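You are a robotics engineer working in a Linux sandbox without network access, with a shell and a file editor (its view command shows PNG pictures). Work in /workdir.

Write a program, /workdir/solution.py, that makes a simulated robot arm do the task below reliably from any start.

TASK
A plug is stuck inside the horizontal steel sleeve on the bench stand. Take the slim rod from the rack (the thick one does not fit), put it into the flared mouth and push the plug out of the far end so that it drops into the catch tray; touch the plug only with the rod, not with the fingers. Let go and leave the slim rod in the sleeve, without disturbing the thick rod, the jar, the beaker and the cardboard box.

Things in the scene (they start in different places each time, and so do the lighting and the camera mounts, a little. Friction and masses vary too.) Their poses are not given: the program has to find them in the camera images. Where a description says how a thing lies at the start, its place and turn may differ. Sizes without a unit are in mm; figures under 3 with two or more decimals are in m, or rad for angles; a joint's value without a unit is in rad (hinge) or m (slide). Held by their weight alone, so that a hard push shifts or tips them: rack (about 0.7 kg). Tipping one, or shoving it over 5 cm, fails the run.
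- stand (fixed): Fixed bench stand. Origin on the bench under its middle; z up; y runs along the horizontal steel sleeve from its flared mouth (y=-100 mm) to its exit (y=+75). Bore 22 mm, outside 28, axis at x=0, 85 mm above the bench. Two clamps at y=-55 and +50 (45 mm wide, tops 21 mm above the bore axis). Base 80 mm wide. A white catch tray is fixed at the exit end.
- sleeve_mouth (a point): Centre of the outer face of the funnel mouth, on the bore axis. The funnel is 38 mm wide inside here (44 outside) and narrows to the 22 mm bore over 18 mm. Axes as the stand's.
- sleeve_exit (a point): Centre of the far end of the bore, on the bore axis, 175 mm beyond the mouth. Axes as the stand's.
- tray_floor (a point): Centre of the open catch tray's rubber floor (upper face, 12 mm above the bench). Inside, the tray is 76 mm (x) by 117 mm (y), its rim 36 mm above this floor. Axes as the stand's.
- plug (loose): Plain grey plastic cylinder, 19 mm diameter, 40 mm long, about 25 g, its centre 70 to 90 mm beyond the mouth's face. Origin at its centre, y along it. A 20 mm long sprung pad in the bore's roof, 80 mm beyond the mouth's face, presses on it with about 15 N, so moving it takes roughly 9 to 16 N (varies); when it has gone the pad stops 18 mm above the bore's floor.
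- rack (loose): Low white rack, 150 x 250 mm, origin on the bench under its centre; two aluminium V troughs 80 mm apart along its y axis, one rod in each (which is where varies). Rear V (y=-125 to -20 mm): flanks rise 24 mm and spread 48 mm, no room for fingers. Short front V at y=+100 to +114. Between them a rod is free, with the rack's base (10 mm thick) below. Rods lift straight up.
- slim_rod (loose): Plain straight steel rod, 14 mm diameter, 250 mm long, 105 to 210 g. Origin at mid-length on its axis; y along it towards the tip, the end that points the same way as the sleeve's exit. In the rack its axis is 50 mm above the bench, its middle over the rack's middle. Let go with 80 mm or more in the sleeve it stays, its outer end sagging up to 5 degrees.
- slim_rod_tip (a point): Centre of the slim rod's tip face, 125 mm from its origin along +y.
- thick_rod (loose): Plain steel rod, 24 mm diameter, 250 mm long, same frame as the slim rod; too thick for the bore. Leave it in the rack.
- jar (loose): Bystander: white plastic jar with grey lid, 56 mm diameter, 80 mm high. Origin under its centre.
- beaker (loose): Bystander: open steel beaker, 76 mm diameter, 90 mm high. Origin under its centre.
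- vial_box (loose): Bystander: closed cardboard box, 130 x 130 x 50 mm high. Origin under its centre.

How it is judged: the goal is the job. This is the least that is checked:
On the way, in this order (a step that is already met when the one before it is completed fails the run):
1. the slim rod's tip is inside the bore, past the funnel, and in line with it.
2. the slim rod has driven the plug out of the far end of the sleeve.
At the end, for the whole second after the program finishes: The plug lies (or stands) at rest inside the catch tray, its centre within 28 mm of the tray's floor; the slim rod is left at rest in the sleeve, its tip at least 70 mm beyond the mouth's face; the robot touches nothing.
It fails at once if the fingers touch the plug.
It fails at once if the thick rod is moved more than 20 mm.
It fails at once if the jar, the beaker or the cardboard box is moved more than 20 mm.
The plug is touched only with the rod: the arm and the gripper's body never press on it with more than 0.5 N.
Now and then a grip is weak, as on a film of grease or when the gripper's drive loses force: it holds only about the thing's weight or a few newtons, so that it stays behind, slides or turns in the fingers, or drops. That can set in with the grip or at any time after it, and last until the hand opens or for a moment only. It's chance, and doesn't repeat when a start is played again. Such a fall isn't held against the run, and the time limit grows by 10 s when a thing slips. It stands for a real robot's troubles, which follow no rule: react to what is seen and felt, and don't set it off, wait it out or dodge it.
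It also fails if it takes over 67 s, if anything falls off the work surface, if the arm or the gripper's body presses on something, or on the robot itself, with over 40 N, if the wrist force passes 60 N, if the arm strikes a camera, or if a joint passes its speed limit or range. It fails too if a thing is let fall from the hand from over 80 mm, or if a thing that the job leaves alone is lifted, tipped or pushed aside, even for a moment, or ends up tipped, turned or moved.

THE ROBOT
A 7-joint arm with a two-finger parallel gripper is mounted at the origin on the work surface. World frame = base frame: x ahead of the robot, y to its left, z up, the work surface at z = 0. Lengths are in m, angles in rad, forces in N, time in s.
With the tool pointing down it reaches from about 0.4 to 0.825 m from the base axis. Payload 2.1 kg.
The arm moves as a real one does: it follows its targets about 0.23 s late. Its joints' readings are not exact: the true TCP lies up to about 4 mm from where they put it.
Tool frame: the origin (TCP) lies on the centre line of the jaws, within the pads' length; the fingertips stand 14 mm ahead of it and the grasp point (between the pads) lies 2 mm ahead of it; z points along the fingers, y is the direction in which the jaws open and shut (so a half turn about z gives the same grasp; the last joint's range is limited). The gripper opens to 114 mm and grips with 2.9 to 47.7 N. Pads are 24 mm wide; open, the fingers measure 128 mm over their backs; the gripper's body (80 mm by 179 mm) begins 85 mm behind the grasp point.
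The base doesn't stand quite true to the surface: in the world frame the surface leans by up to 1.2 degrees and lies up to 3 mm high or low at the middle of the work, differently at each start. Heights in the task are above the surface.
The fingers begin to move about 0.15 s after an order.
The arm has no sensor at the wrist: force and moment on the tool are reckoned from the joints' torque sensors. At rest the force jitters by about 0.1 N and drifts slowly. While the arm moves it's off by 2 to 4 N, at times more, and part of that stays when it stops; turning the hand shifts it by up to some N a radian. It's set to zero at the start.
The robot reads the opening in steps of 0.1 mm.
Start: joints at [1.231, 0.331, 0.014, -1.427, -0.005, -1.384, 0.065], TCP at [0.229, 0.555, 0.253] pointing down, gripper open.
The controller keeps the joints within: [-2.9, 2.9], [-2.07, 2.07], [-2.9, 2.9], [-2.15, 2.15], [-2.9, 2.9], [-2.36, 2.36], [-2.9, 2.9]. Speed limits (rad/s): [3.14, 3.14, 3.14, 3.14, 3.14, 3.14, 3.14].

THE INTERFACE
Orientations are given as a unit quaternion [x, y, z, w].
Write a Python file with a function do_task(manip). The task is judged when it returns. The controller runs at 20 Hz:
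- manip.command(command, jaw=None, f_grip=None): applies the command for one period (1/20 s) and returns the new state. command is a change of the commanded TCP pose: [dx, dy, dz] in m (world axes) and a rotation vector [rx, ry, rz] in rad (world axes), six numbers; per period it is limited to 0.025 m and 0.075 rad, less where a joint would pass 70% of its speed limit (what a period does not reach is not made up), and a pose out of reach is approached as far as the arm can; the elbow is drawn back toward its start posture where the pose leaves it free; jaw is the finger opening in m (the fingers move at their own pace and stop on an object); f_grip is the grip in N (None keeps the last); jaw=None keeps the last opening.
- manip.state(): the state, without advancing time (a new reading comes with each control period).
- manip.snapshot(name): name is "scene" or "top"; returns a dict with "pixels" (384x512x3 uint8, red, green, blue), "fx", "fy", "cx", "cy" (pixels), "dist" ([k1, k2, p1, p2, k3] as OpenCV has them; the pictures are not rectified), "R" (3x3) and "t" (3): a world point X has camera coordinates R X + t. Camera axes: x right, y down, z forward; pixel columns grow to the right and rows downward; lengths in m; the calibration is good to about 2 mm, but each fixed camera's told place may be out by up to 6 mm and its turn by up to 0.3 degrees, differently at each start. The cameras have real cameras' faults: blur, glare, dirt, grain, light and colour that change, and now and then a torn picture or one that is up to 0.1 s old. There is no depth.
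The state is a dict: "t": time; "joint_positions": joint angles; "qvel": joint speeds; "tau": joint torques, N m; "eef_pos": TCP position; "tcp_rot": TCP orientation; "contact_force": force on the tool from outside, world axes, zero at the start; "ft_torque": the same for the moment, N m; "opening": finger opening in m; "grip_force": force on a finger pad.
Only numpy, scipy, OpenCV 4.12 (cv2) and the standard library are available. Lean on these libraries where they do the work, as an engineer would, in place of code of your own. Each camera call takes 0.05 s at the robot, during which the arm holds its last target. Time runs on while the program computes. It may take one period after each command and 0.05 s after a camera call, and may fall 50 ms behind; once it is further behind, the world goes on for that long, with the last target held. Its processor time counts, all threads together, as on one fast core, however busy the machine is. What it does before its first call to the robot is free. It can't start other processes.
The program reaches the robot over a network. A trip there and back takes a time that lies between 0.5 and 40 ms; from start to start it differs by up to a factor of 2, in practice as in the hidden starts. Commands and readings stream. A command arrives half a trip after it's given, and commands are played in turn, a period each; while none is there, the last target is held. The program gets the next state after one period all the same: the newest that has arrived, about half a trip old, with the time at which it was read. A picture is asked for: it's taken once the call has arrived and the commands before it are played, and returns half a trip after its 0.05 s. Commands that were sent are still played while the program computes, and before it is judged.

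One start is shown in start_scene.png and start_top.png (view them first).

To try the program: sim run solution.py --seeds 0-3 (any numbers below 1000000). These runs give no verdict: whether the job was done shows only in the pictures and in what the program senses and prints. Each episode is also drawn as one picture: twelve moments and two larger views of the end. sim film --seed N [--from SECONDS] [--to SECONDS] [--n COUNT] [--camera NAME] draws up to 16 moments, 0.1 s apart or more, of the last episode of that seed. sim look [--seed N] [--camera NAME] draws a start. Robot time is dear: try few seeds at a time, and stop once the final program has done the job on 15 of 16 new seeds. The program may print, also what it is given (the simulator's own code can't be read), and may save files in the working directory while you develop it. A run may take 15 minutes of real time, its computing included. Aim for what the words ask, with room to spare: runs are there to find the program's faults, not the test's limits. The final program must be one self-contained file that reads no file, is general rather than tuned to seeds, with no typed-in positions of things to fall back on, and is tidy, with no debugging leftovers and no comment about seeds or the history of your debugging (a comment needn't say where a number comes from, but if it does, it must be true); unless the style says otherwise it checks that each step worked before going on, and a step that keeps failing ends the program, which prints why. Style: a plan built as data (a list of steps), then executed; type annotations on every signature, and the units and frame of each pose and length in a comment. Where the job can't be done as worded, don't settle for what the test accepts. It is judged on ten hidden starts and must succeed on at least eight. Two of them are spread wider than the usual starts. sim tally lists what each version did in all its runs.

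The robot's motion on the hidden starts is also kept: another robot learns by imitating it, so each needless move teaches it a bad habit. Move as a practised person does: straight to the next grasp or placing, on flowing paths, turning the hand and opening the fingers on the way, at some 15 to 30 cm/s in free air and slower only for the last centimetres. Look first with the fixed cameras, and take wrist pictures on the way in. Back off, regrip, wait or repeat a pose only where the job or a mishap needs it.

View /workdir/start_scene.png

View /workdir/start_top.png

```bash
cd /workdir; ls -la; sim --help; sim run --help; sim look --help; sim film --help; nproc; python3 -V
```

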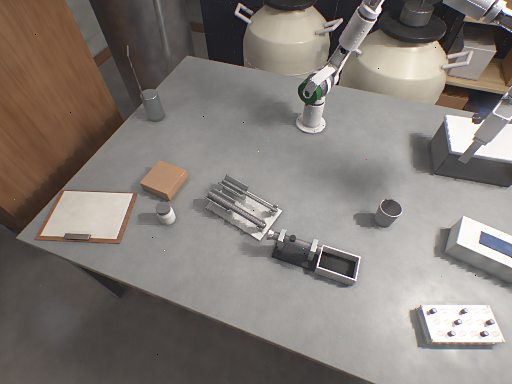

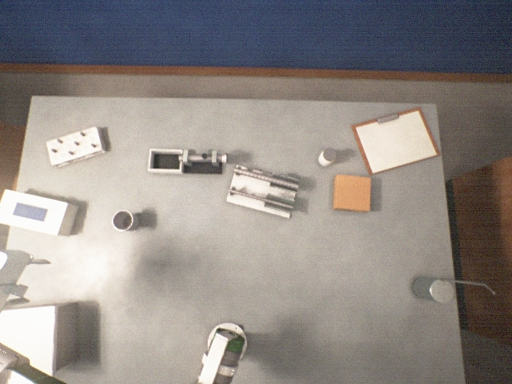

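```text
total 572
drwxr-xr-x  3 agent agent   4096 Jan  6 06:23 .
drwxr-xr-x 23 root  root    4096 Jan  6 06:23 ..
drwxr-xr-x  2 agent agent   4096 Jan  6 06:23 pics
-rw-r--r--  1 agent agent 253030 Jan  1  1970 start_scene.png
-rw-r--r--  1 agent agent 318847 Jan  1  1970 start_top.png
usage: sim [-h] {run,look,film,tally} ...

positional arguments:
  {run,look,film,tally}

options:
  -h, --help            show this help message and exit
usage: sim run [-h] [--seeds SEEDS] [--film] program

positional arguments:
  program

options:
  -h, --help     show this help message and exit
  --seeds SEEDS
  --film
usage: sim look [-h] [--seed SEED] [--camera CAMERA]

options:
  -h, --help       show this help message and exit
  --seed SEED
  --camera CAMERA
usage: sim film [-h] [--seed SEED] [--from START] [--to STOP] [--n N]
                [--camera CAMERA]

options:
  -h, --help       show this help message and exit
  --seed SEED
  --from START
  --to STOP
  --n N
  --camera CAMERA
4
Python 3.13.15
```

```bash
cd /workdir; ls pics; sim look --seed 1; sim look --seed 2 --camera top; sim look --seed 2 --camera foo; sim tally; ls pics; python3 -c "import matplotlib; print('mpl')"; pip list 2>/dev/null
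```

```bash
cd /workdir; python3 -c "
import cv2
a=cv2.imread('start_scene.png')[150:310,180:400]; b=cv2.imread('start_top.png')[110:270,120:340]
import numpy as np
cv2.imwrite('z.png',np.vstack([cv2.resize(x,None,fx=5,fy=5,interpolation=cv2.INTER_CUBIC) for x in (a,b)]))"
```

View /workdir/z.png

```text
picture: /workdir/pics/look_1.png
picture: /workdir/pics/look_2.png
no runs yet
look_1.png
look_2.png
refused: cameras: scene, top
Traceback (most recent call last):
  File "<string>", line 1, in <module>
    import matplotlib; print('mpl')
    ^^^^^^^^^^^^^^^^^
ModuleNotFoundError: No module named 'matplotlib'
```

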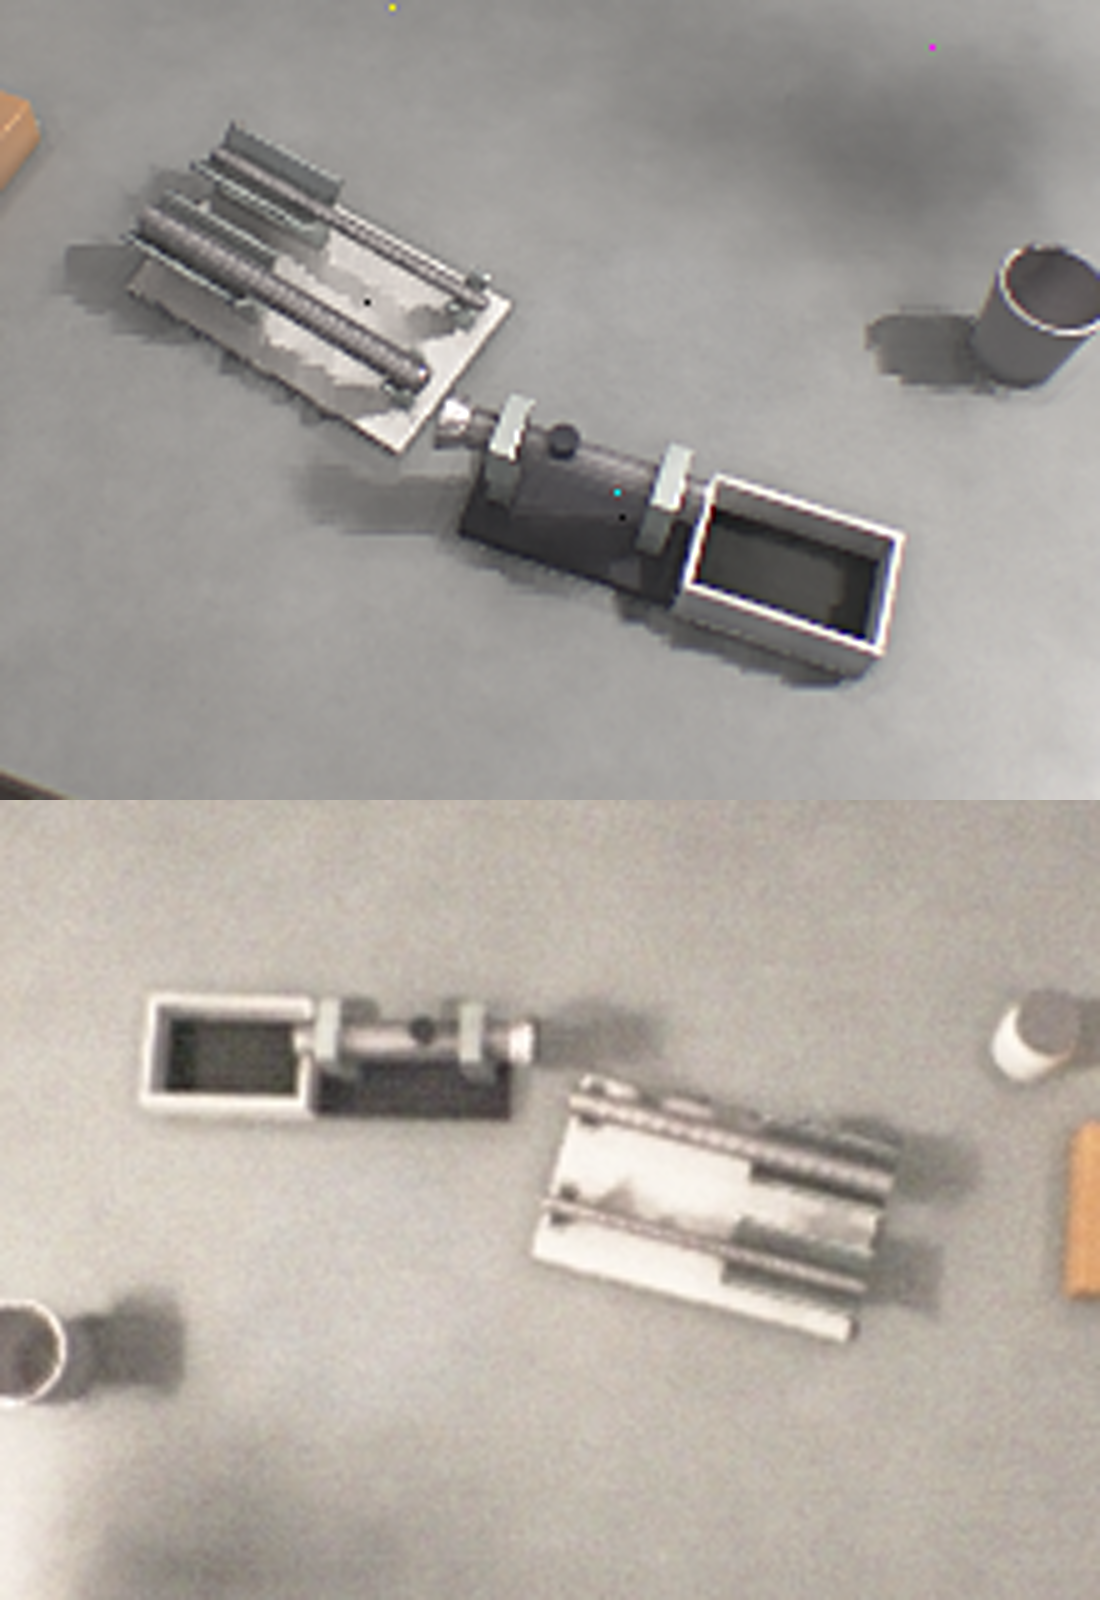

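View /workdir/pics/look_1.png

View /workdir/pics/look_2.png

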